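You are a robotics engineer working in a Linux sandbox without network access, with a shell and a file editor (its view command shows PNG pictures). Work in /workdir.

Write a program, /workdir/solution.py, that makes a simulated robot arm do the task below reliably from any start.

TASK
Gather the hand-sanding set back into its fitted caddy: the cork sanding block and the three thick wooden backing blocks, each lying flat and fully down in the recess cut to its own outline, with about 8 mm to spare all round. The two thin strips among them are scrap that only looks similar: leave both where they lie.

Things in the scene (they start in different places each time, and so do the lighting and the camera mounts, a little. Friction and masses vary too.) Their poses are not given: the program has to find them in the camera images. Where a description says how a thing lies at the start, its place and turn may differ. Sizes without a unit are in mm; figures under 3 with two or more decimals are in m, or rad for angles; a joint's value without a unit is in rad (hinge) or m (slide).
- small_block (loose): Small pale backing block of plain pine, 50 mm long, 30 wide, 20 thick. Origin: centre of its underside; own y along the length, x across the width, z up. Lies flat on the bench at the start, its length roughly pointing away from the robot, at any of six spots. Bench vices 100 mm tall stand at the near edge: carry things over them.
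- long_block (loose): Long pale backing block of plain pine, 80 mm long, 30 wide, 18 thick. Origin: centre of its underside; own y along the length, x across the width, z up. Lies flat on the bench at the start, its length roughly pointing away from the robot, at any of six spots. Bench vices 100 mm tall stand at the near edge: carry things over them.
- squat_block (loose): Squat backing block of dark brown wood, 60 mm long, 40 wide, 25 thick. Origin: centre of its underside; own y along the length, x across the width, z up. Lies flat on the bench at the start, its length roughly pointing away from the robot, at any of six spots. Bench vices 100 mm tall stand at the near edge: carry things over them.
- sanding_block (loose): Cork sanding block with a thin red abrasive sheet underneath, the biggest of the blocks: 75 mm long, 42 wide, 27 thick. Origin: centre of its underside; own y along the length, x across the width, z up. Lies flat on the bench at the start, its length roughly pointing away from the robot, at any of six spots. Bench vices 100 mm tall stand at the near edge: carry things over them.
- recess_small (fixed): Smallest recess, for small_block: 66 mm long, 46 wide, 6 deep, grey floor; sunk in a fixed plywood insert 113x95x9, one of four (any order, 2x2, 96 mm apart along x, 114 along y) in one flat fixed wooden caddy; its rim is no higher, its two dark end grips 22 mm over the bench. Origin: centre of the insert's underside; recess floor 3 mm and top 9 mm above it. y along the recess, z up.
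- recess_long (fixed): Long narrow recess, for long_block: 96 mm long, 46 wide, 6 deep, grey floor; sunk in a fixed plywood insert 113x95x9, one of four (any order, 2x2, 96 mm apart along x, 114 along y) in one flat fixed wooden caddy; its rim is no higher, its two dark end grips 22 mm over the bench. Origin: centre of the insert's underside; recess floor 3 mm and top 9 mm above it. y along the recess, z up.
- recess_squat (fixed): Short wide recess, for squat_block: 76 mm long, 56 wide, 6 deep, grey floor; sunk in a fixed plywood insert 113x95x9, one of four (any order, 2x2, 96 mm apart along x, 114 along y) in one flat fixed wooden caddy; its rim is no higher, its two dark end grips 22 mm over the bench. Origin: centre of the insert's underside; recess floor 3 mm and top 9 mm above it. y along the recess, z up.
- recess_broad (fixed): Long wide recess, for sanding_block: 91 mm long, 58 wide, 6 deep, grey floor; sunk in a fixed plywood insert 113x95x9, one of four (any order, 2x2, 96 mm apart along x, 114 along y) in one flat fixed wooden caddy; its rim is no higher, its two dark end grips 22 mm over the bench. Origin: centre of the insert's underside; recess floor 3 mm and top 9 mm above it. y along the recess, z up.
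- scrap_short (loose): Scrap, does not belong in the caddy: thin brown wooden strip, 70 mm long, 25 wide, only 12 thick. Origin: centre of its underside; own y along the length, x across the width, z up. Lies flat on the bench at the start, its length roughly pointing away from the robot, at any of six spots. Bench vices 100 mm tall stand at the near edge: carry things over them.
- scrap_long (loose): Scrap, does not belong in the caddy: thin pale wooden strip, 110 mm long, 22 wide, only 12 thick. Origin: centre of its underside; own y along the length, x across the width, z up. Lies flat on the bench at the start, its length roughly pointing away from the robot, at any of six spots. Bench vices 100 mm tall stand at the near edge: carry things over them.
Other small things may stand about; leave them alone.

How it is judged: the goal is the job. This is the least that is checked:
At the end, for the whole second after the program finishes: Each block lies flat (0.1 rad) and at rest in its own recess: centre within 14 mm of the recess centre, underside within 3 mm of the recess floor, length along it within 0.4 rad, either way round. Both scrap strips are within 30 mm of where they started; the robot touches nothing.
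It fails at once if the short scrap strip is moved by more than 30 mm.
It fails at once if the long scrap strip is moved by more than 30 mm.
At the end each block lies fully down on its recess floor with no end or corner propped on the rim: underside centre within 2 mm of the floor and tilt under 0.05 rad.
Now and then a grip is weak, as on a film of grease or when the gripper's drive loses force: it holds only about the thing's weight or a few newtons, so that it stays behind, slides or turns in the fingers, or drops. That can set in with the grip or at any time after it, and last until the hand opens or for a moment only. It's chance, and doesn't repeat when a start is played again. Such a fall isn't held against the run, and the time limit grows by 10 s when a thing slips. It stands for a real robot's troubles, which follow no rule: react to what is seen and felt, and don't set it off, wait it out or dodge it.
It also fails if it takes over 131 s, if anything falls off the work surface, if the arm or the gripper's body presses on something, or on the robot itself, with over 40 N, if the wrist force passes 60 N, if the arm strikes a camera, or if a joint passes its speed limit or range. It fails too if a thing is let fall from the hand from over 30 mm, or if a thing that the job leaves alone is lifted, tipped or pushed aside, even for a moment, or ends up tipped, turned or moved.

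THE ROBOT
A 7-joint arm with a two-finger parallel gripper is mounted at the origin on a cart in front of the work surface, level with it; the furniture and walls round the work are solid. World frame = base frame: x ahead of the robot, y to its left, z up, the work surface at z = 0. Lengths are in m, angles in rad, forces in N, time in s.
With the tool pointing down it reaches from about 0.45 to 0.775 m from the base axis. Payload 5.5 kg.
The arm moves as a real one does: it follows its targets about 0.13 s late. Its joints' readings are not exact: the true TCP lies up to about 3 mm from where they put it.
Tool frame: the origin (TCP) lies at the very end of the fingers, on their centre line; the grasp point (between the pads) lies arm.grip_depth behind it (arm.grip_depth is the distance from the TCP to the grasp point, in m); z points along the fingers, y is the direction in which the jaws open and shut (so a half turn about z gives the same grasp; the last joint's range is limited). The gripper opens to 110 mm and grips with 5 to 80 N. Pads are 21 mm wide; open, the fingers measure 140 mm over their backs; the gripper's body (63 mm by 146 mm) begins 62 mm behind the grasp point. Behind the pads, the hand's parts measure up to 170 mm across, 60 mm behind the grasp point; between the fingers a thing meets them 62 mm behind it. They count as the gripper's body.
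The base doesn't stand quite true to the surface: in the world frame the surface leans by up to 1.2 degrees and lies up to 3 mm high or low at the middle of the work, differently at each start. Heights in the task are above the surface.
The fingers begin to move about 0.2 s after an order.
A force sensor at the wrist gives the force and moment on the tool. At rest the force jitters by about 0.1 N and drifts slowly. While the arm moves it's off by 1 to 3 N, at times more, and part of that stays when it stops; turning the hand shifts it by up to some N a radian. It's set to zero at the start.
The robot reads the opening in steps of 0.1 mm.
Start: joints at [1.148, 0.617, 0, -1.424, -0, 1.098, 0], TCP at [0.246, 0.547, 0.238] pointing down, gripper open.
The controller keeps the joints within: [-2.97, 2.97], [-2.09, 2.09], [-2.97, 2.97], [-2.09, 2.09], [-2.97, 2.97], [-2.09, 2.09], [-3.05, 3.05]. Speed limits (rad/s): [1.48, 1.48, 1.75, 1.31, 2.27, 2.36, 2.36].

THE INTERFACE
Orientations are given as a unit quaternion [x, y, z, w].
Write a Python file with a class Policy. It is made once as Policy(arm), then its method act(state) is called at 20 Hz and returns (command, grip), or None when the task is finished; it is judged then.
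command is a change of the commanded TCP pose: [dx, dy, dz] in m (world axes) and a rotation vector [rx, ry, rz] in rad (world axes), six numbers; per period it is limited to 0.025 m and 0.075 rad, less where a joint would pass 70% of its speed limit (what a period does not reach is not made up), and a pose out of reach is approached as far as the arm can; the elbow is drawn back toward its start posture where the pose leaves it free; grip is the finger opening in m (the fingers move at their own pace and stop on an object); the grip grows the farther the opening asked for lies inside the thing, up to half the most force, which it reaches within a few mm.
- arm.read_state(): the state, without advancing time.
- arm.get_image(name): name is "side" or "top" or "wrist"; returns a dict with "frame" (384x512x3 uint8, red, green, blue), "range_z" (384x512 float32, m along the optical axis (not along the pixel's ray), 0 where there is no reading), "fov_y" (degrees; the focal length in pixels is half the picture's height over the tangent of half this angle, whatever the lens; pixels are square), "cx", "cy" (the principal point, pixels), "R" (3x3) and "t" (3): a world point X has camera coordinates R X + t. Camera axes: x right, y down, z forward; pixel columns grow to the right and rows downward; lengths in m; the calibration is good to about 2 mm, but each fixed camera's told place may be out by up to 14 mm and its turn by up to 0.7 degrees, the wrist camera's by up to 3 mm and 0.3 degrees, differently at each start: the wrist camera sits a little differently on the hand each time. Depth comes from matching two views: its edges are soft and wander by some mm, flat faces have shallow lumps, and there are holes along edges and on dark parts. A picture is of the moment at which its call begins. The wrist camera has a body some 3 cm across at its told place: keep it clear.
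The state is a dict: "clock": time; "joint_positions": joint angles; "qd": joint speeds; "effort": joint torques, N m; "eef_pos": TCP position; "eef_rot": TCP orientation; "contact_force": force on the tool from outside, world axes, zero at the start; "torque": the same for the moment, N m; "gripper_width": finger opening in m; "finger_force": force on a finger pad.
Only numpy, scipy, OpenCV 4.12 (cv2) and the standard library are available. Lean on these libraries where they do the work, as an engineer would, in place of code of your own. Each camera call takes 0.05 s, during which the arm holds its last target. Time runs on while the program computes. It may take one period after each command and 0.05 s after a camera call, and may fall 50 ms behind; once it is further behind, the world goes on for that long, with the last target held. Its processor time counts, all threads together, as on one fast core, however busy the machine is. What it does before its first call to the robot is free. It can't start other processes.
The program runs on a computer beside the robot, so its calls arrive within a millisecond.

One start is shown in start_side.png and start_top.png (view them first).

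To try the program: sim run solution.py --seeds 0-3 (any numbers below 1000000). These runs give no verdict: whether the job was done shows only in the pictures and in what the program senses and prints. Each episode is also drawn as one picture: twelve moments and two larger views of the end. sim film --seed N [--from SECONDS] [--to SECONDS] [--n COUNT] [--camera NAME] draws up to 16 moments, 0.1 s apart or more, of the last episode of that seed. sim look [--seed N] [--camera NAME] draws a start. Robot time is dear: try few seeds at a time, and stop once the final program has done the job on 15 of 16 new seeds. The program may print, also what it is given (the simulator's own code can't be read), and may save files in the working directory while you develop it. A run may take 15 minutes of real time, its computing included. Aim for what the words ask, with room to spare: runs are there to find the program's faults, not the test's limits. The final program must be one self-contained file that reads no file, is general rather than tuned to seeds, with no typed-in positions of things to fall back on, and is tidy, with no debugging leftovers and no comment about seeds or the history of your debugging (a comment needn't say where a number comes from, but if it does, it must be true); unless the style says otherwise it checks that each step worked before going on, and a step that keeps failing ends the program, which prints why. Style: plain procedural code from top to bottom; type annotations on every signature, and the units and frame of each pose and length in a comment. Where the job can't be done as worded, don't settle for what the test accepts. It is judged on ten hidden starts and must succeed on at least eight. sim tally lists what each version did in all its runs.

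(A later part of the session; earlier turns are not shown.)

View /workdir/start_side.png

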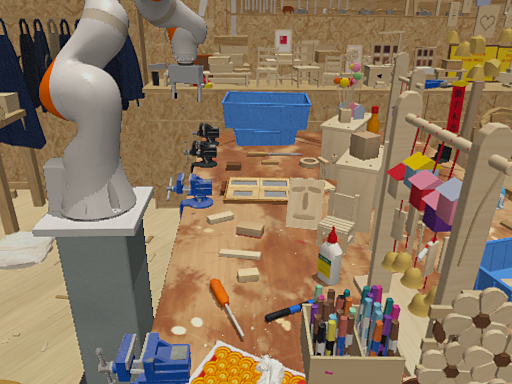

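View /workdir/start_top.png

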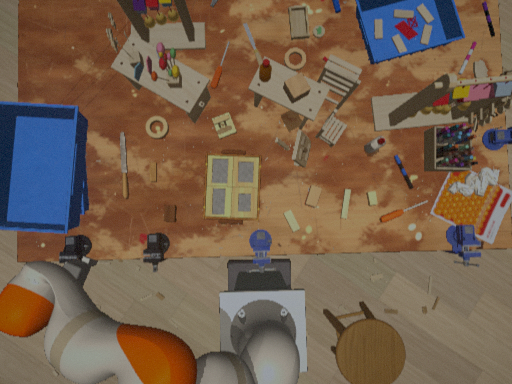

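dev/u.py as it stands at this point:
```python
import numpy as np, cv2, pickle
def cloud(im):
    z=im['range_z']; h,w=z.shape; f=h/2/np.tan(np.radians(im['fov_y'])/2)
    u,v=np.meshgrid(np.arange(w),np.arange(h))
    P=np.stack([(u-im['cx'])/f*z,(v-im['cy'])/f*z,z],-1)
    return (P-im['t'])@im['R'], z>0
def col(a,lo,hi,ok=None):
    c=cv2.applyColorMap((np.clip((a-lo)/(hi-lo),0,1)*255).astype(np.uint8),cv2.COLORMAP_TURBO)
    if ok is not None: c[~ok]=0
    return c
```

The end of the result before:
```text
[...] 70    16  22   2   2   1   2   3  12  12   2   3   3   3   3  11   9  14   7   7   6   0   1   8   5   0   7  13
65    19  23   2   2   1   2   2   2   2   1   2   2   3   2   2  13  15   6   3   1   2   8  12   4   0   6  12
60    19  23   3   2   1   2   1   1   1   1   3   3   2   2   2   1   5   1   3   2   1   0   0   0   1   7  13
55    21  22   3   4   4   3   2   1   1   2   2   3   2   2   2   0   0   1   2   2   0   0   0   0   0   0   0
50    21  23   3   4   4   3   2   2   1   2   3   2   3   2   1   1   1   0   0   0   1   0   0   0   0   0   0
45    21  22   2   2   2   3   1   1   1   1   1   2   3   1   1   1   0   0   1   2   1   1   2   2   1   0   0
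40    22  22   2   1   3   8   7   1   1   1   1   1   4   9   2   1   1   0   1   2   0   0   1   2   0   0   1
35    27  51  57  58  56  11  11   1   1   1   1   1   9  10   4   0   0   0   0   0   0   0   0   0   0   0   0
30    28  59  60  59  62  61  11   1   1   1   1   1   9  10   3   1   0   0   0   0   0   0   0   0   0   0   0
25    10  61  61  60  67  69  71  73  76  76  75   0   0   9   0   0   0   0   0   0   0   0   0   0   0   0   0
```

```bash
cd /workdir; cat > solution.py <<'E'
"""Put the four sanding blocks back into their recesses, leaving everything else alone.

The wrist camera surveys the bench into a height map, which gives the blocks, the recesses
and the obstacles. Each block is then measured from close by, gripped where the hand has
room, measured again in the fingers, lowered until it touches, released and inspected.

Units are m, rad, N and s throughout. Frames:
  world  the robot's base frame.
  bench  the world frame, levelled so that z is the height above the work surface.
  tool   origin at the TCP, z along the fingers, y along the jaws; the camera is on the -x side.
A hand pose is [x, y, z, yaw, pitch] of the TCP in the bench frame. Yaw is the heading of the
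tool's -x axis; pitch is zero with the fingers straight down, positive with them toward the heading.
"""
from collections.abc import Generator
from dataclasses import dataclass
from itertools import product
from typing import Any, NamedTuple

import cv2
import numpy as np
from scipy import ndimage
from scipy.optimize import linear_sum_assignment
from scipy.spatial.transform import Rotation

Array = np.ndarray
Steps = Generator[tuple[Array, float], None, Any]  # yields one (command, grip) per period

# ---- The set (m) ----
SIZES = {  # length, width, thickness
    "small_block": (0.050, 0.030, 0.020),
    "long_block": (0.080, 0.030, 0.018),
    "squat_block": (0.060, 0.040, 0.025),
    "sanding_block": (0.075, 0.042, 0.027),
}
SPARE = 0.008  # between a block and the wall of its recess, all round
RECESS_DEPTH = 0.006
FLOOR_HEIGHT = 0.009  # recess floor above the bench
INSERT_PITCH = np.array([0.114, 0.096])  # between recess centres, along and across them

# ---- The robot (m, rad, s) ----
PERIOD = 0.05
FINGER_WIDTH = 0.021
FINGER_THICKNESS = 0.015
PALM_DEPTH = 0.0725  # from the TCP back to the finger carriers and the body
CAMERA_CENTRE = (-0.085, 0.009, -0.139)  # tool frame
SHOULDER = np.array([0.0, 0.0, 0.36])  # world frame
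WRIST_LENGTH = 0.284  # from the TCP back to the wrist centre
WRIST_REACH = (0.425, 0.80)  # usable distances from the shoulder to the wrist centre
MAX_TWIST = 2.8  # between the hand's yaw and the arm's heading

# ---- Height maps (m, bench frame): rows along x, columns along y ----
CELL = 0.002
MAP_ORIGIN = np.array([0.15, -0.75])
MAP_SHAPE = (425, 750)

# ---- Viewpoints: hand poses that show the reachable bench and what stands round it ----
SURVEY_POSES = (
    (0.50, 0.33, 0.32, 0.0, 0.0), (0.62, 0.30, 0.33, 0.0, 0.55),
    (0.62, 0.00, 0.33, 0.0, 0.55), (0.62, -0.30, 0.33, 0.0, 0.55),
    (0.50, -0.32, 0.32, 0.0, 0.0), (0.50, 0.00, 0.32, 0.0, 0.0),
)
CLOSE_LOOK, CADDY_LOOK, WIDE_LOOK = 0.12, 0.22, 0.30  # TCP heights above the bench, m

# ---- Motion and grip ----
TRAVEL_SPEED, CARRY_SPEED, VERTICAL_SPEED, TOUCH_SPEED = 0.35, 0.28, 0.20, 0.010  # peak, m/s
TURN_SPEED = 1.0  # peak, rad/s
TOUCH_FORCE, BUMP_FORCE = 5.0, 12.0  # change in wrist force that stops a move, N
TRAVEL_ROOM = 0.016  # kept from everything while travelling, m
GRIP_ROOMS = (0.016, 0.010, 0.006, 0.004)  # grades of room round the hand at a grip, m
GRIP_ROOM_COSTS = (0.0, 1.0, 4.0, 8.0)
HOVER = 0.030  # height of the last straight descent, m
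SQUEEZE = 0.010  # how far inside the block the jaws are ordered, m
ATTEMPTS = 5  # per block


class StepFailed(Exception):
    """A step cannot be done; the message says why."""


class Patch(NamedTuple):
    """A level rectangle in a height map."""
    centre: Array  # x, y, z in the bench frame, m
    yaw: float  # heading of its length in the bench frame, rad
    size: Array  # length, width, m


class Place(NamedTuple):
    """Where a block lies, or is to lie."""
    centre: Array  # x, y, z of the underside's centre in the bench frame, m
    yaw: float  # heading of its length in the bench frame, rad
    normal: Array = np.array([0.0, 0.0, 1.0])  # of its top face, bench frame


class Hold(NamedTuple):
    """The hand's pose relative to a level block."""
    crosswise: bool  # the jaws close on the block's ends instead of its sides
    along: float  # TCP ahead of the block's centre, along the hand's heading, m
    height: float  # TCP above the block's underside, m
    pitch: float  # rad


class Plan(NamedTuple):
    """How to move one block."""
    cost: float
    hold: Hold
    opening: float  # of the jaws before the grip and after the release, m
    pick: Array  # hand pose
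    put: Array  # hand pose


@dataclass
class Robot:
    """The arm and what has been ordered of it."""
    arm: Any
    state: dict[str, Any]
    pose: Array  # ordered hand pose
    sent: Array  # the controller's target, 4x4 tool to world
    opening: float  # ordered jaw opening, m
    bench: Array  # 4x4 bench to world
    camera_bias: Array  # error of the wrist camera's told place in the tool frame, m
    held_width: float = 0.0  # of the block in the jaws, m; zero with none


@dataclass
class Scene:
    """What is known of the bench."""
    ground: Array  # height map of everything but the four blocks
    blocks: dict[str, Place]
    recesses: dict[str, Place]  # by the name of their block


# ---------------------------------------------------------------- geometry

def transform(matrix: Array, points: Array) -> Array:
    """Apply a 4x4 transform to points (m)."""
    return points @ matrix[:3, :3].T + matrix[:3, 3]


def rigid(rotation: Rotation, position: Array) -> Array:
    """The 4x4 transform of a rotation and a position (m)."""
    matrix = np.eye(4)
    matrix[:3, :3], matrix[:3, 3] = rotation.as_matrix(), position
    return matrix


def hand_rotation(poses: Array) -> Rotation:
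    """Tool-to-bench rotation of one or many hand poses."""
    return Rotation.from_euler("ZY", np.stack([poses[..., 3], np.pi - poses[..., 4]], axis=-1))


def heading(yaw: float) -> Array:
    """The level unit vector of a yaw (rad)."""
    return np.array([np.cos(yaw), np.sin(yaw), 0.0])


def wrap(angle: float, period: float) -> float:
    """The angle (rad) brought to within half a period of zero."""
    return (angle + period / 2) % period - period / 2


def outline(centre: Array, yaw: float, length: float, width: float) -> Array:
    """The x, y corners (m, in the frame of the centre) of a level rectangle."""
    signs = np.array([[1, 1], [1, -1], [-1, -1], [-1, 1]])
    axes = np.array([heading(yaw) * length, heading(yaw + np.pi / 2) * width]) / 2
    return centre[:2] + signs @ axes[:, :2]


def grid(xs: tuple[float, float], ys: tuple[float, float], zs: tuple[float, float]) -> Array:
    """Points at most 6 mm apart that fill a box, given by its limits (m)."""
    axes = [np.linspace(low, high, int(np.ceil(abs(high - low) / 0.006)) + 1) for low, high in (xs, ys, zs)]
    return np.stack(np.meshgrid(*axes), axis=-1).reshape(-1, 3)


def fit_plane(points: Array, up: Array, max_tilt: float) -> tuple[Array, Array, Array] | None:
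    """The best-supported plane within max_tilt (rad) of up: a point on it (m), its normal, its inliers."""
    if len(points) < 100:
        return None
    rng = np.random.default_rng(0)
    a, b, c = points[rng.integers(len(points), size=(3, 200))]
    normals = np.cross(b - a, c - a)
    normals /= np.linalg.norm(normals, axis=1, keepdims=True) + 1e-12
    sample = points[::len(points) // 1500 + 1]
    support = (np.abs(sample @ normals.T - np.sum(a * normals, axis=1)) < 0.0012).sum(axis=0)
    support[np.abs(normals @ up) < np.cos(max_tilt)] = 0
    best = support.argmax()
    if support[best] < 50:
        return None
    centre, normal = a[best], normals[best]
    for _ in range(4):
        inliers = np.abs((points - centre) @ normal) < 0.002
        centre = points[inliers].mean(axis=0)
        normal = np.linalg.eigh(np.cov(points[inliers].T))[1][:, 0]
    return centre, normal * np.sign(normal @ up), inliers


def fit_rectangle(points: Array) -> tuple[Array, Array, Array]:
    """Centre (m), unit length axis and [length, width] (m) of points that fill a flat rectangle."""
    mean = points.mean(axis=0)
    axes = np.linalg.eigh(np.cov(points.T))[1].T[[2, 1]]
    low, high = np.percentile((points - mean) @ axes.T, [3, 97], axis=0)
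    return mean + (low + high) / 2 @ axes, axes[0], (high - low) / 0.94


# ---------------------------------------------------------------- height maps

def cells(points: Array) -> tuple[Array, Array]:
    """Map rows and columns under bench-frame points (m); points off the map go to its border."""
    index = np.rint((points[..., :2] - MAP_ORIGIN) / CELL).astype(int)
    return index[..., 0].clip(0, MAP_SHAPE[0] - 1), index[..., 1].clip(0, MAP_SHAPE[1] - 1)


def footprint(corners: Array) -> Array:
    """Map mask of a convex outline (m, bench frame)."""
    rows, columns = cells(corners)
    mask = np.zeros(MAP_SHAPE, np.uint8)
    return cv2.fillConvexPoly(mask, np.stack([columns, rows], axis=1).astype(np.int32), 1) > 0


def surface_map(points: Array) -> Array:
    """Mean height of bench-frame points (m) in each cell, with pinholes filled."""
    total, count = np.zeros(MAP_SHAPE), np.zeros(MAP_SHAPE)
    index = cells(points)
    np.add.at(total, index, points[:, 2])
    np.add.at(count, index, 1.0)
    nearby = cv2.blur(total, (3, 3)) / np.maximum(cv2.blur(count, (3, 3)), 0.01)
    return np.where(count > 0, total / np.maximum(count, 1), nearby)


def summit_map(points: Array) -> Array:
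    """Greatest height of bench-frame points (m) in each cell."""
    heights = np.zeros(MAP_SHAPE)
    np.maximum.at(heights, cells(points), points[:, 2])
    return heights.astype(np.float32)


def widen(heights: Array, margin: float) -> Array:
    """The height map with everything grown sideways by the margin (m)."""
    size = 2 * round(margin / CELL) + 1
    return cv2.dilate(heights, cv2.getStructuringElement(cv2.MORPH_ELLIPSE, (size, size)))


def obstacles(scene: Scene, without: str = "") -> Array:
    """Height map of the ground and of every block but the one named."""
    heights = scene.ground.copy()
    for name, block in scene.blocks.items():
        if name != without:
            length, width, thickness = SIZES[name]
            mask = footprint(outline(block.centre, block.yaw, length, width))
            rise = np.linalg.norm(block.normal[:2]) * length / 2
            heights[mask] = np.maximum(heights[mask], block.centre[2] + thickness + rise)
    return heights


def level_patches(surface: Array, low: float, high: float) -> list[Patch]:
    """The solid rectangles of a surface map whose height lies between low and high (m)."""
    band = ndimage.binary_opening(ndimage.median_filter((surface > low) & (surface < high), 3), np.ones((5, 5)))
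    patches = []
    for rows, columns in ndimage.value_indices(ndimage.label(band)[0], ignore_value=0).values():
        points = np.column_stack([MAP_ORIGIN + CELL * np.column_stack([rows, columns]), surface[rows, columns]])
        centre, axis, size = fit_rectangle(points)
        if len(points) * CELL ** 2 > 0.8 * size.prod():
            patches.append(Patch(centre, np.arctan2(axis[1], axis[0]), size))
    return patches


# ---------------------------------------------------------------- seeing

def measured_tool(robot: Robot) -> Array:
    """The tool-to-world transform that the joints read."""
    return rigid(Rotation.from_quat(robot.state["eef_rot"]), robot.state["eef_pos"])


def tool_cloud(robot: Robot) -> tuple[Array, Array]:
    """The wrist picture as tool-frame points (m), one per pixel, and the mask of the trustworthy ones."""
    image = robot.arm.get_image("wrist")
    depth = cv2.medianBlur(image["range_z"], 3)
    focal = depth.shape[0] / 2 / np.tan(np.radians(image["fov_y"]) / 2)
    # Soft depth edges smear along the line of sight: drop pixels where the depth runs that steeply.
    slope = np.hypot(*np.gradient(depth))
    valid = (depth > 0) & (slope < 3.5 * depth / focal)
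    rows, columns = np.indices(depth.shape)
    rays = np.stack([(columns - image["cx"]) / focal, (rows - image["cy"]) / focal, np.ones(depth.shape)], axis=-1)
    camera_to_tool = np.linalg.inv(rigid(Rotation.from_matrix(image["R"]), image["t"]) @ measured_tool(robot))
    return transform(camera_to_tool, rays * depth[..., None]) - robot.camera_bias, valid


def bench_cloud(robot: Robot) -> tuple[Array, Array]:
    """The wrist picture as bench-frame points (m), one per pixel, and the mask of those on or over the bench."""
    points, valid = tool_cloud(robot)
    on_hand = (points[..., 2] < 0.025) & (points[..., 0] > -0.035)
    points = transform(np.linalg.inv(robot.bench) @ measured_tool(robot), points)
    return points, valid & ~on_hand & (points[..., 2] > -0.03)


def measure_camera_bias(robot: Robot) -> Array:
    """How far the camera sees the open fingers from where they are (m, tool frame, x and y only)."""
    points, valid = tool_cloud(robot)
    x, y, _ = points[valid & (np.abs(points[..., 2] + 0.044) < 0.008)].T
    outside = np.abs(y) - robot.state["gripper_width"] / 2
    fronts = (outside > 0.006) & (outside < 0.012) & (x < 0)
    insides = (np.abs(outside) < 0.008) & (np.abs(x + 0.002) < 0.004)
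    left, right = insides & (y > 0), insides & (y < 0)
    if min(fronts.sum(), left.sum(), right.sum()) < 20:
        return np.zeros(3)
    return np.array([np.median(x[fronts]) + FINGER_WIDTH / 2, (np.median(y[left]) + np.median(y[right])) / 2, 0.0])


def fit_bench(points: Array) -> Array:
    """The bench-to-world transform, from world-frame points (m) of the survey."""
    up = np.array([0.0, 0.0, 1.0])
    plane = fit_plane(points[np.abs(points[:, 2]) < 0.02][::20], up, 0.05)
    if plane is None:
        raise StepFailed("the work surface was not seen")
    centre, normal, _ = plane
    lean = Rotation.align_vectors(normal, up)[0]
    return rigid(lean, centre - lean.apply([centre[0], centre[1], 0.0]))


def pick_out_blocks(surface: Array) -> dict[str, Place]:
    """Each block's place in the survey's surface map, told by its length, width and thickness."""
    blocks = {}
    for name, size in SIZES.items():
        patches = level_patches(surface, size[2] - 0.003, size[2] + 0.004)
        misfits = [np.abs(patch.size - size[:2]).sum() + 2 * abs(patch.centre[2] - size[2]) for patch in patches]
        if min(misfits, default=np.inf) > 0.018:
            raise StepFailed(f"{name} was not found on the bench")
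        patch = patches[np.argmin(misfits)]
        blocks[name] = Place(patch.centre * [1, 1, 0], patch.yaw)
    return blocks


def pick_out_recesses(surface: Array) -> dict[str, Place]:
    """Each block's recess in a surface map, told by its outline and fitted to the caddy's 2x2 layout."""
    patches = level_patches(surface, FLOOR_HEIGHT - RECESS_DEPTH / 2, FLOOR_HEIGHT + RECESS_DEPTH / 2)
    outlines = np.array(list(SIZES.values()))[:, :2] + 2 * SPARE
    misfits = np.array([np.abs(outlines - patch.size).sum(axis=1) for patch in patches]).reshape(-1, 4).T
    kinds, chosen = linear_sum_assignment(misfits)
    if len(chosen) < 4 or misfits[kinds, chosen].max() > 0.014:
        raise StepFailed("the caddy's four recesses were not found")
    centres = np.array([patches[i].centre for i in chosen])
    middle = centres.mean(axis=0)
    rough_yaw = np.angle(sum(np.exp(2j * patches[i].yaw) for i in chosen)) / 2
    seen = (centres - middle)[:, :2] @ [1, 1j]
    upright = seen * np.exp(-1j * rough_yaw)
    layout = (np.sign(upright.real) * INSERT_PITCH[0] + 1j * np.sign(upright.imag) * INSERT_PITCH[1]) / 2
    yaw = np.angle(np.sum(seen * layout.conj()))
    fitted = layout * np.exp(1j * yaw)
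    if np.abs(fitted - seen).max() > 0.006:
        raise StepFailed("the recesses seen do not form the caddy's layout")
    return {name: Place(middle + [spot.real, spot.imag, 0.0], yaw) for name, spot in zip(SIZES, fitted)}


def caddy_middle(recesses: dict[str, Place]) -> Place:
    """The point between the four recesses, at the height of their floors."""
    return Place(np.mean([recess.centre for recess in recesses.values()], axis=0), next(iter(recesses.values())).yaw)


def measure_block(points: Array, valid: Array, scene: Scene, name: str) -> Place | None:
    """The block's place in a bench cloud: a face of its size that stands above everything else known."""
    length, width, thickness = SIZES[name]
    known = widen(obstacles(scene, without=name), 0.004)
    standing = valid & (points[..., 2] > known[cells(points)] + 0.005)
    best, least_misfit = None, 0.012
    for pixels in ndimage.value_indices(ndimage.label(standing)[0], ignore_value=0).values():
        plane = fit_plane(points[pixels], np.array([0.0, 0.0, 1.0]), 0.7)
        if plane is None:
            continue
        _, normal, inliers = plane
        centre, axis, size = fit_rectangle(points[pixels][inliers])
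        misfit = np.abs(size - [length, width]).sum()
        if misfit < least_misfit and centre[2] > thickness - 0.004:
            best, least_misfit = Place(centre - normal * thickness, np.arctan2(axis[1], axis[0]), normal), misfit
    return best


def measure_hold(robot: Robot, name: str, hold: Hold) -> Hold | None:
    """How the block really sits in the jaws, from its top face and the end that faces the camera."""
    reach, span = held_size(name, hold)
    points, valid = tool_cloud(robot)
    x, y, z = np.moveaxis(points, -1, 0)
    between = points[valid & (np.abs(y) < span / 2 - 0.005) & (np.abs(x) < 0.07) & (z > -0.05) & (z < 0.015)]
    plane = fit_plane(between, np.array([0.0, 0.0, -1.0]), 0.8)
    if plane is None:
        return None
    centre, normal, inliers = plane
    pitch = np.arctan2(-normal[0], -normal[2])
    forward, up = np.array([-np.cos(pitch), 0.0, np.sin(pitch)]), np.array([-np.sin(pitch), 0.0, -np.cos(pitch)])
    near_end = np.percentile(between[inliers] @ forward, 99)
    return Hold(hold.crosswise, reach / 2 - near_end, SIZES[name][2] - centre @ up, pitch)


def is_seated(scene: Scene, name: str) -> bool:
    """Whether the block was last seen level, down on its recess floor and inside the walls."""
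    block, recess = scene.blocks[name], scene.recesses[name]
    length, width, _ = SIZES[name]
    corners = outline(block.centre - recess.centre, block.yaw, length, width)
    corners = corners @ np.array([heading(recess.yaw), heading(recess.yaw + np.pi / 2)])[:, :2].T
    inside = np.all(np.abs(corners) < np.array([length, width]) / 2 + SPARE + 0.003)
    return bool(inside and np.linalg.norm(block.normal[:2]) < 0.04 and block.centre[2] < recess.centre[2] + 0.0025)


# ---------------------------------------------------------------- planning

def held_size(name: str, hold: Hold) -> tuple[float, float]:
    """The block's size along the hand's heading and between the jaws (m)."""
    length, width, _ = SIZES[name]
    return (width, length) if hold.crosswise else (length, width)


def finger_points(inner: float, opening: float) -> Array:
    """Tool-frame points (m) of the space the fingers sweep between two openings (m)."""
    xs, ys = (-FINGER_WIDTH / 2, FINGER_WIDTH / 2), (inner / 2, opening / 2 + FINGER_THICKNESS)
    finger = np.vstack([grid(xs, ys, (0.0, 0.0))] + [grid((x, x), ys, (-0.03, 0.0)) for x in xs])
    return np.vstack([finger, finger * [1, -1, 1]])


def body_points(opening: float) -> Array:
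    """Tool-frame points (m) on the undersides of the gripper's body, the camera and the wrist."""
    half = max(0.073, opening / 2 + 0.030)
    x, y, z = CAMERA_CENTRE
    body = grid((-0.032, 0.032), (-half, half), (-PALM_DEPTH, -PALM_DEPTH))
    camera = grid((x - 0.02, -0.032), (y - 0.02, y + 0.02), (z + 0.02, z + 0.02))
    rim = np.exp(1j * np.linspace(0, 2 * np.pi, 60))
    wrist = [np.column_stack([radius * rim.real, radius * rim.imag, np.full(60, -depth)])
             for radius, depth in ((0.055, 0.14), (0.075, 0.19), (0.09, 0.24))]
    return np.vstack([body, camera, *wrist])


def block_points(name: str, hold: Hold) -> Array:
    """Tool-frame points (m) on the underside of a held block."""
    reach, span = held_size(name, hold)
    underside = grid((-reach / 2, reach / 2), (-span / 2, span / 2), (0.0, 0.0)) - [hold.along, 0.0, hold.height]
    return hand_rotation(np.array([0.0, 0.0, 0.0, 0.0, hold.pitch])).inv().apply(underside)


def least_heights(heights: Array, points: Array, poses: Array) -> Array:
    """For each hand pose, the TCP height (m) at which tool-frame points just clear a height map."""
    turned = points @ hand_rotation(poses).as_matrix().transpose(0, 2, 1)
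    return (heights[cells(turned + poses[:, None, :3])] - turned[..., 2]).max(axis=1)


def within_reach(poses: Array) -> Array:
    """For each hand pose, whether the elbow and the last joint stay inside their ranges."""
    wrist = poses[:, :3] - WRIST_LENGTH * hand_rotation(poses).as_matrix()[:, :, 2] - SHOULDER
    distance = np.linalg.norm(wrist, axis=1)
    twist = poses[:, 3] - np.arctan2(wrist[:, 1], wrist[:, 0])
    return (distance > WRIST_REACH[0]) & (distance < WRIST_REACH[1]) & (np.abs(twist) < MAX_TWIST)


def hand_yaws(place: Place, crosswise: bool) -> tuple[float, float]:
    """The two yaws (rad) that line the jaws up with a place, the one with the camera outward first."""
    outward = np.arctan2(place.centre[1], place.centre[0])
    twist = wrap(place.yaw + crosswise * np.pi / 2 - outward, np.pi)
    return outward + twist, outward + twist - np.copysign(np.pi, twist)


def holding_pose(place: Place, yaw: float, hold: Hold) -> Array:
    """The hand pose, at the given yaw (rad), that has a held block at a place."""
    return np.array([*(place.centre + hold.along * heading(yaw) + [0.0, 0.0, hold.height]), yaw, hold.pitch])


def crowding(grown: list[Array], span: float, opening: float, poses: Array) -> Array:
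    """For each hand pose, the cost of the room round the hand; infinite where it does not fit or reach."""
    fingers, body = finger_points(span, opening), body_points(opening)
    costs = np.full(len(poses), np.inf)
    for heights, room, cost in zip(grown, GRIP_ROOMS, GRIP_ROOM_COSTS):
        lowest = np.maximum(least_heights(heights, fingers, poses), least_heights(heights, body, poses) + room)
        costs = np.minimum(costs, np.where(poses[:, 2] > lowest, cost, np.inf))
    return np.where(within_reach(poses), costs, np.inf)


def plan_move(scene: Scene, name: str) -> Plan:
    """The plainest hold that leaves the hand room both at the block and at its recess."""
    block, recess = scene.blocks[name], scene.recesses[name]
    heights = obstacles(scene, without=name)
    grown = [widen(heights, room) for room in GRIP_ROOMS]
    tip_height = max(RECESS_DEPTH + 0.002, SIZES[name][2] - 0.016)
    plans = []
    for crosswise, gap in product((False, True), (0.008, 0.005)):
        reach, span = held_size(name, Hold(crosswise, 0.0, 0.0, 0.0))
        opening = span + 2 * gap
        holds = [Hold(crosswise, share * reach, tip_height + FINGER_WIDTH / 2 * abs(np.sin(pitch)), pitch)
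                 for share, pitch in product((0.0, -0.12, 0.12, -0.24, 0.24), (0.0, -0.2, 0.2, -0.4, 0.4))]
        pick_yaws, put_yaws = hand_yaws(block, crosswise), hand_yaws(recess, crosswise)
        picks = np.array([[holding_pose(block, yaw, hold) for hold in holds] for yaw in pick_yaws])
        puts = np.array([[holding_pose(recess, yaw, hold) for hold in holds] for yaw in put_yaws])
        pick_costs, put_costs = (crowding(grown, span, opening, poses.reshape(-1, 5)).reshape(2, -1)
                                 for poses in (picks, puts))
        # Jaws that close on sloping faces can wedge the block askew.
        askew = abs(block.normal @ heading(pick_yaws[0] + np.pi / 2))
        for i, j, (k, hold) in product((0, 1), (0, 1), enumerate(holds)):
            cost = (pick_costs[i, k] + put_costs[j, k] + 2.0 * (i + j) + 3.0 * crosswise + 1.5 * (gap < 0.008)
                    + 150 * abs(hold.along) + 10 * abs(hold.pitch) + 30 * askew)
            plans.append(Plan(cost, hold, opening, picks[i, k], puts[j, k]))
    return min(plans, key=lambda plan: plan.cost)


def curve(start: Array, end: Array, bend: Array, shares: Array) -> Array:
    """Hand poses at shares (0 to 1) of the way from start to end, bowed at half way by bend (m, bench frame)."""
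    shares = shares[:, None]
    return start + shares * (end - start) + 4 * shares * (1 - shares) * np.append(bend, [0.0, 0.0])


def plan_route(heights: Array, points: Array, start: Array, end: Array) -> tuple[Array, float]:
    """The bend (m, bench frame) and TCP height (m) of a short, low way that clears the height map."""
    grown = widen(heights, TRAVEL_ROOM)
    step = end - start
    distance = np.linalg.norm(step[:2])
    shares = np.linspace(0, 1, int(max(distance, 0.12 * abs(step[3]), 0.25 * abs(step[4])) / 0.012) + 2)
    routes = []
    for bow in (0.0, -0.12, 0.12, -0.25, 0.25):
        bend = bow * np.array([-step[1], step[0], 0.0])
        poses = curve(start, end, bend, shares)
        height = least_heights(grown, points, poses).max() + TRAVEL_ROOM
        poses[:, 2] = np.maximum(poses[:, 2], height)
        cost = max(height, min(start[2], end[2])) + 0.2 * abs(bow) * distance + np.mean(~within_reach(poses))
        routes.append((cost, bend, height))
    return min(routes, key=lambda route: route[0])[1:]


# ---------------------------------------------------------------- moving

def send(robot: Robot, pose: Array) -> Steps:
    """Order a hand pose for one period."""
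    target = robot.bench @ rigid(hand_rotation(pose), pose[:3])
    turn = Rotation.from_matrix(target[:3, :3] @ robot.sent[:3, :3].T).as_rotvec()
    command = np.concatenate([target[:3, 3] - robot.sent[:3, 3], turn])
    robot.pose, robot.sent = pose, target
    yield command, robot.opening


def measured_pose(robot: Robot) -> Array:
    """The ordered hand pose, moved to the position that the joints read."""
    return np.append(transform(np.linalg.inv(robot.bench), robot.state["eef_pos"]), robot.pose[3:])


def has_dropped(robot: Robot) -> bool:
    """Whether the jaws have closed past the block they held."""
    return robot.state["gripper_width"] < robot.held_width - 0.004


def settle(robot: Robot) -> Steps:
    """Wait for the arm to stop at its ordered pose, making up any motion the controller cut short."""
    for _ in range(3):
        for waited in range(20):
            yield from send(robot, robot.pose)
            if waited > 1 and np.abs(robot.state["qd"]).max() < 0.02:
                break
        error = np.linalg.inv(robot.sent) @ measured_tool(robot)
        if np.linalg.norm(error[:3, 3]) < 0.002 and Rotation.from_matrix(error[:3, :3]).magnitude() < 0.01:
            return
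        robot.sent = measured_tool(robot)
    raise StepFailed(f"the hand does not reach {np.round(robot.pose, 3)}")


def glide(robot: Robot, end: Array, speed: float, bend: Array = np.zeros(3)) -> Steps:
    """Move smoothly to a hand pose at a peak speed (m/s). False if a bump or a drop cut it short."""
    start, force = robot.pose, robot.state["contact_force"].copy()
    distance = np.linalg.norm(end[:3] - start[:3]) + np.linalg.norm(bend)
    duration = 1.5 * max(distance / speed, abs(end[2] - start[2]) / VERTICAL_SPEED,
                         np.linalg.norm(end[3:] - start[3:]) / TURN_SPEED, np.sqrt(distance / 0.6))
    times = np.linspace(0, 1, int(duration / PERIOD) + 2)[1:]
    poses = curve(start, end, bend, times ** 2 * (3 - 2 * times))
    for i, pose in enumerate(poses):
        yield from send(robot, pose)
        if np.linalg.norm(robot.state["contact_force"] - force) > BUMP_FORCE:
            print(f"bumped into something near {np.round(pose[:3], 3)}")
            for earlier in poses[max(i - 6, 0):i][::-1]:
                yield from send(robot, earlier)
            yield from settle(robot)
            return False
        if has_dropped(robot):
            yield from settle(robot)
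            return False
    yield from settle(robot)
    return True


def at_height(pose: Array, height: float) -> Array:
    """The hand pose with its TCP at another height (m, bench frame)."""
    return np.array([pose[0], pose[1], height, pose[3], pose[4]])


def travel(robot: Robot, heights: Array, end: Array, load: Array = np.zeros((0, 3))) -> Steps:
    """Go over the height map to a hand pose, or as low above it as is safe, with a load (m, tool frame)."""
    opening = max(robot.opening, robot.state["gripper_width"])
    points = np.vstack([finger_points(0.0, opening), body_points(opening), load])
    bend, height = plan_route(heights, points, robot.pose, end)
    if robot.pose[2] < height - 0.002 and not (yield from glide(robot, at_height(robot.pose, height), VERTICAL_SPEED)):
        return False
    speed = CARRY_SPEED if len(load) else TRAVEL_SPEED
    return (yield from glide(robot, at_height(end, max(end[2], height)), speed, bend))


def touch_down(robot: Robot, lowest: float) -> Steps:
    """Creep down until something is felt, but not below a TCP height (m, bench frame)."""
    force = robot.state["contact_force"][2]
    while measured_pose(robot)[2] > lowest + 0.0003 and not has_dropped(robot):
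        if robot.state["contact_force"][2] - force > TOUCH_FORCE or robot.pose[2] < lowest - 0.003:
            break
        yield from send(robot, at_height(robot.pose, robot.pose[2] - TOUCH_SPEED * PERIOD))
    yield from send(robot, at_height(robot.pose, measured_pose(robot)[2] + 0.0005))
    yield from settle(robot)


def set_jaws(robot: Robot, opening: float) -> Steps:
    """Order an opening (m) and wait until the fingers have stopped."""
    robot.opening = opening
    widths = []
    while len(widths) < 8 or (np.ptp(widths[-3:]) > 0.0003 and len(widths) < 50):
        yield from send(robot, robot.pose)
        widths.append(robot.state["gripper_width"])


# ---------------------------------------------------------------- the job

def look_from_above(robot: Robot, heights: Array, place: Place, height: float) -> Steps:
    """Bring the TCP to a height (m, bench frame) over a place and return the bench cloud seen from there."""
    radius = np.linalg.norm(place.centre[:2])
    x, y = place.centre[:2] * np.clip(radius, 0.44, 0.75) / radius
    if not (yield from travel(robot, heights, np.array([x, y, height, hand_yaws(place, False)[0], 0.0]))):
        raise StepFailed("the way to a viewpoint is blocked")
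    return bench_cloud(robot)


def survey(robot: Robot) -> Steps:
    """Level the bench frame and return the scene."""
    robot.camera_bias = measure_camera_bias(robot)
    robot.opening = 0.0  # shut fingers hide less
    views = []
    for pose in SURVEY_POSES:
        if not (yield from glide(robot, np.array(pose), TRAVEL_SPEED)):
            raise StepFailed("the way to a viewpoint is blocked")
        points, valid = bench_cloud(robot)
        views.append(points[valid])
    points = np.vstack(views)
    robot.bench = fit_bench(points)
    robot.pose = measured_pose(robot)
    points = transform(np.linalg.inv(robot.bench), points)
    surface, ground = surface_map(points), summit_map(points)
    blocks = pick_out_blocks(surface)

    points, valid = yield from look_from_above(robot, ground, caddy_middle(pick_out_recesses(surface)), CADDY_LOOK)
    recesses = pick_out_recesses(surface_map(points[valid]))

    # Take the blocks out of the ground, and the depth noise off the caddy's flat top.
    for name, block in blocks.items():
        ground[footprint(outline(block.centre, block.yaw, SIZES[name][0] + 0.012, SIZES[name][1] + 0.012))] = 0.0
    middle = caddy_middle(recesses)
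    rim = middle.centre[2] + RECESS_DEPTH
    ground[footprint(outline(middle.centre, middle.yaw, *(2 * INSERT_PITCH + 0.016))) & (ground < rim + 0.004)] = rim
    return Scene(ground, blocks, recesses)


def locate(robot: Robot, scene: Scene, name: str) -> Steps:
    """Update the block's place from a close look, searching from higher up if it is not where expected."""
    height = CLOSE_LOOK
    for _ in range(5):
        expected = scene.blocks[name]
        points, valid = yield from look_from_above(robot, obstacles(scene), expected, height)
        found = measure_block(points, valid, scene, name)
        if found is None:
            height = CADDY_LOOK if height == CLOSE_LOOK else WIDE_LOOK
            continue
        scene.blocks[name] = found
        if np.linalg.norm(found.centre[:2] - expected.centre[:2]) < 0.04:
            return
        height = CLOSE_LOOK
    raise StepFailed(f"{name} cannot be seen lying on a broad face")


def pick_up(robot: Robot, scene: Scene, name: str, plan: Plan) -> Steps:
    """Grip the block and lift it. Returns how it is held, or None if it did not come along."""
    _, span = held_size(name, plan.hold)
    above = at_height(plan.pick, plan.pick[2] + HOVER)
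    robot.opening = plan.opening
    if not (yield from travel(robot, obstacles(scene), above)):
        return None
    if abs(robot.state["gripper_width"] - plan.opening) > 0.002:
        yield from set_jaws(robot, plan.opening)
    if not (yield from glide(robot, plan.pick, VERTICAL_SPEED / 3)):
        return None
    yield from set_jaws(robot, span - SQUEEZE)
    if abs(robot.state["gripper_width"] - span) > 0.004:
        return None
    robot.held_width = span
    if not (yield from glide(robot, above, VERTICAL_SPEED)):
        return None
    return measure_hold(robot, name, plan.hold) or plan.hold


def put_down(robot: Robot, scene: Scene, name: str, plan: Plan, hold: Hold) -> Steps:
    """Carry the held block over its recess and lower it until it rests. False if it did not get there."""
    recess, heights = scene.recesses[name], obstacles(scene, without=name)
    grown = [widen(heights, room) for room in GRIP_ROOMS]
    above = at_height(plan.put, plan.put[2] + HOVER)
    if not (yield from travel(robot, heights, above, block_points(name, hold))):
        return False
    for _ in range(2):
        hold = measure_hold(robot, name, hold) or hold
        put = holding_pose(recess, plan.put[3], hold)
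        rim_clear = at_height(put, max(put[2], plan.put[2]))
        if np.isinf(crowding(grown, robot.held_width, plan.opening, rim_clear[None])[0]):
            put = plan.put
        if not (yield from glide(robot, at_height(put, put[2] + RECESS_DEPTH + 0.004), VERTICAL_SPEED / 2)):
            return False
        yield from touch_down(robot, put[2] - 0.002)
        if has_dropped(robot) or robot.pose[2] < put[2] + 0.004:
            break
        print(f"{name} met something above the recess floor")
        yield from glide(robot, above, VERTICAL_SPEED)
    return True


def let_go(robot: Robot, scene: Scene, name: str, plan: Plan) -> Steps:
    """Open the jaws, first lowering a block that is still held in the air, and draw the hand up."""
    yield from set_jaws(robot, plan.opening)
    robot.held_width = 0.0
    yield from glide(robot, at_height(robot.pose, max(robot.pose[2], CLOSE_LOOK)), VERTICAL_SPEED)


def stow(robot: Robot, scene: Scene, name: str) -> Steps:
    """Move the block until it is seen seated in its recess."""
    yield from locate(robot, scene, name)
    for _ in range(ATTEMPTS):
        if is_seated(scene, name):
            break
        plan = plan_move(scene, name)
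        if np.isinf(plan.cost):
            raise StepFailed(f"there is no room for the hand round {name}")
        hold = yield from pick_up(robot, scene, name, plan)
        if hold is None:
            print(f"{name} was not picked up")
        elif (yield from put_down(robot, scene, name, plan, hold)):
            scene.blocks[name] = scene.recesses[name]
        else:
            print(f"{name} was lost on the way")
            scene.blocks[name] = Place(measured_pose(robot)[:3] * [1, 1, 0], robot.pose[3])
        robot.held_width = 0.0
        yield from let_go(robot, scene, name, plan)
        yield from locate(robot, scene, name)
    if not is_seated(scene, name):
        raise StepFailed(f"{name} is not seated after {ATTEMPTS} attempts")
    print(f"{name} is seated at {robot.state['clock']:.1f} s")


def do_job(robot: Robot) -> Steps:
    """Survey the bench, stow the blocks, the least crowded first, and inspect the full caddy."""
    try:
        scene = yield from survey(robot)
        for name in sorted(SIZES, key=lambda name: plan_move(scene, name).cost):
            robot.opening = SIZES[name][1] + 2 * SPARE
            yield from stow(robot, scene, name)
        points, valid = yield from look_from_above(robot, obstacles(scene), caddy_middle(scene.recesses), CADDY_LOOK)
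        for name in SIZES:
            found = measure_block(points, valid, scene, name)
            scene.blocks[name] = found or scene.blocks[name]
            if found is None or not is_seated(scene, name):
                yield from stow(robot, scene, name)
        print("done: all four blocks are seated")
    except StepFailed as reason:
        print(f"stopped: {reason}")


class Policy:
    """Hands the job's commands to the robot, one per period."""

    def __init__(self, arm: Any) -> None:
        state = arm.read_state()
        start = rigid(Rotation.from_quat(state["eef_rot"]), state["eef_pos"])  # tool to world
        pose = np.array([*state["eef_pos"], np.arctan2(-start[1, 0], -start[0, 0]), 0.0])
        self.robot = Robot(arm, state, pose, start, state["gripper_width"], np.eye(4), np.zeros(3))
        self.steps = do_job(self.robot)

    def act(self, state: dict[str, Any]) -> tuple[Array, float] | None:
        self.robot.state = state
        return next(self.steps, None)
E
cat > dev/wrap.txt <<'E'


# ===== dev recorder =====
import pickle as _pk
_Base = Policy
class _Arm:
    def __init__(s, arm): s.a=arm; s.ims=[]; s.owner=None
    def read_state(s): return s.a.read_state()
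    def get_image(s, n):
        im=s.a.get_image(n); s.ims.append((s.owner.robot.state, im, s.owner.robot.bench)); return im
def _trace(f, fmt):
    def g(*a, **k):
        r=f(*a, **k); print('   ', round(_P.robot.state['clock'],1), f.__name__, fmt(a, r)); return r
    return g
np.set_printoptions(precision=4, suppress=True, linewidth=200)
def _mb(a, r):
    if r is None: return a[3], None
    rc=a[2].recesses[a[3]]; d=r.centre-rc.centre
    if np.linalg.norm(d)<0.03: return a[3],'in recess mm',(np.array([d@heading(rc.yaw),d@heading(rc.yaw+np.pi/2),d[2]])*1000).round(1),'yaw',round(float(wrap(r.yaw-rc.yaw,np.pi)),3),'tilt',r.normal[:2]
    return a[3], r.centre, round(float(wrap(r.yaw,np.pi)),2), r.normal[:2]
_h=lambda h: h and (h[0], np.array(h[1:]))
measure_block=_trace(measure_block,_mb)
measure_hold=_trace(measure_hold,lambda a,r:_h(r))
plan_move=_trace(plan_move,lambda a,r:(a[1],round(float(r.cost),1),_h(r.hold),round(r.opening,3),r.pick,r.put))
_td=touch_down
def touch_down(robot, lowest):
    f0=robot.state['contact_force'][2]; n=len(_P.log)
    yield from _td(robot, lowest)
    print('    touch rel put mm', round((robot.pose[2]-0.0005-lowest-0.002)*1000,1), 'peak', round(max(l[0]['contact_force'][2] for l in _P.log[n:])-f0,1))
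_sv=survey
def survey(robot):
    sc=yield from _sv(robot); _P.scene=(sc.ground.copy(),{k:tuple(v) for k,v in sc.blocks.items()},{k:tuple(v) for k,v in sc.recesses.items()}); return sc
class Policy(_Base):
    def __init__(s, arm):
        global _P; _P=s
        s.w=_Arm(arm); s.w.owner=s; s.log=[]; s.scene=None; s.id=int(abs(arm.get_image('top')['t'][0])*1e5); super().__init__(s.w)
    def act(s, state):
        s.log.append((state, s.robot.pose, s.robot.opening))
        try: r=super().act(state)
        except Exception:
            import traceback; print(traceback.format_exc()); r=None
        if r is None:
            print('rec', s.id, 'bias', s.robot.camera_bias); _pk.dump((s.w.ims,s.log,s.scene,s.robot.camera_bias,s.robot.bench),open(f'/workdir/dev/r_{s.id}.pkl','wb'))
        return r
E
cat > dev/go.sh <<'E'
cd /workdir; cat solution.py dev/wrap.txt > dev/rec.py; sim run dev/rec.py --seeds $1
E
cat > dev/off.py <<'E'
import sys,glob,time; sys.path.insert(0,'..')
from u import col,pickle,np,cv2
from solution import *
np.set_printoptions(precision=4, suppress=True, linewidth=200)
class A:
    def get_image(s,n): return s.im
out=[]
for fn in sorted(glob.glob('s1_*.pkl')):
    top,side,D,log=pickle.load(open(fn,'rb'))
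    a=A(); r=Robot(a,D[0][0],None,None,0,np.eye(4),np.zeros(3)); a.im=D[0][1]
    r.camera_bias=measure_camera_bias(r); print(r.camera_bias)
    V=[]
    for st,im,_ in D[:5]:
        r.state=st;a.im=im;t=time.process_time();p,v=bench_cloud(r);V.append(p[v])
    print('cloud',time.process_time()-t);t=time.process_time()
    P=np.vstack(V); r.bench=fit_bench(P); P=transform(np.linalg.inv(r.bench),P)
    S,G=surface_map(P),summit_map(P)
    out.append(np.hstack([col(S,0,.03)[::-1,::-1],col(G,0,.12)[::-1,::-1]]))
    for n,s in SIZES.items(): print(n,[(p.centre,p.size) for p in level_patches(S,s[2]-.003,s[2]+.004)])
    print([(p.centre,p.size) for p in level_patches(S,.006,.012)])
    B=pick_out_blocks(S); Rr=pick_out_recesses(S); print('maps',time.process_time()-t)
    for name, block in B.items():
        G[footprint(outline(block.centre, block.yaw, SIZES[name][0] + 0.012, SIZES[name][1] + 0.012))] = 0.0
    middle = caddy_middle(Rr);rim = middle.centre[2] + RECESS_DEPTH
    G[footprint(outline(middle.centre, middle.yaw, *(2 * INSERT_PITCH + 0.016))) & (G < rim + 0.004)] = rim
    sc=Scene(G,B,Rr)
    for n in SIZES:
        t=time.process_time();pl=plan_move(sc,n); print(n,pl,time.process_time()-t)
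        for st,im,_ in D:
            r.state=st;a.im=im;b=measure_block(*bench_cloud(r),sc,n)
            if b: print('   ',b.centre-B[n].centre,wrap(b.yaw-B[n].yaw,np.pi),b.normal)
cv2.imwrite('a.png',np.vstack(out))
E
cd dev; python3 off.py
```

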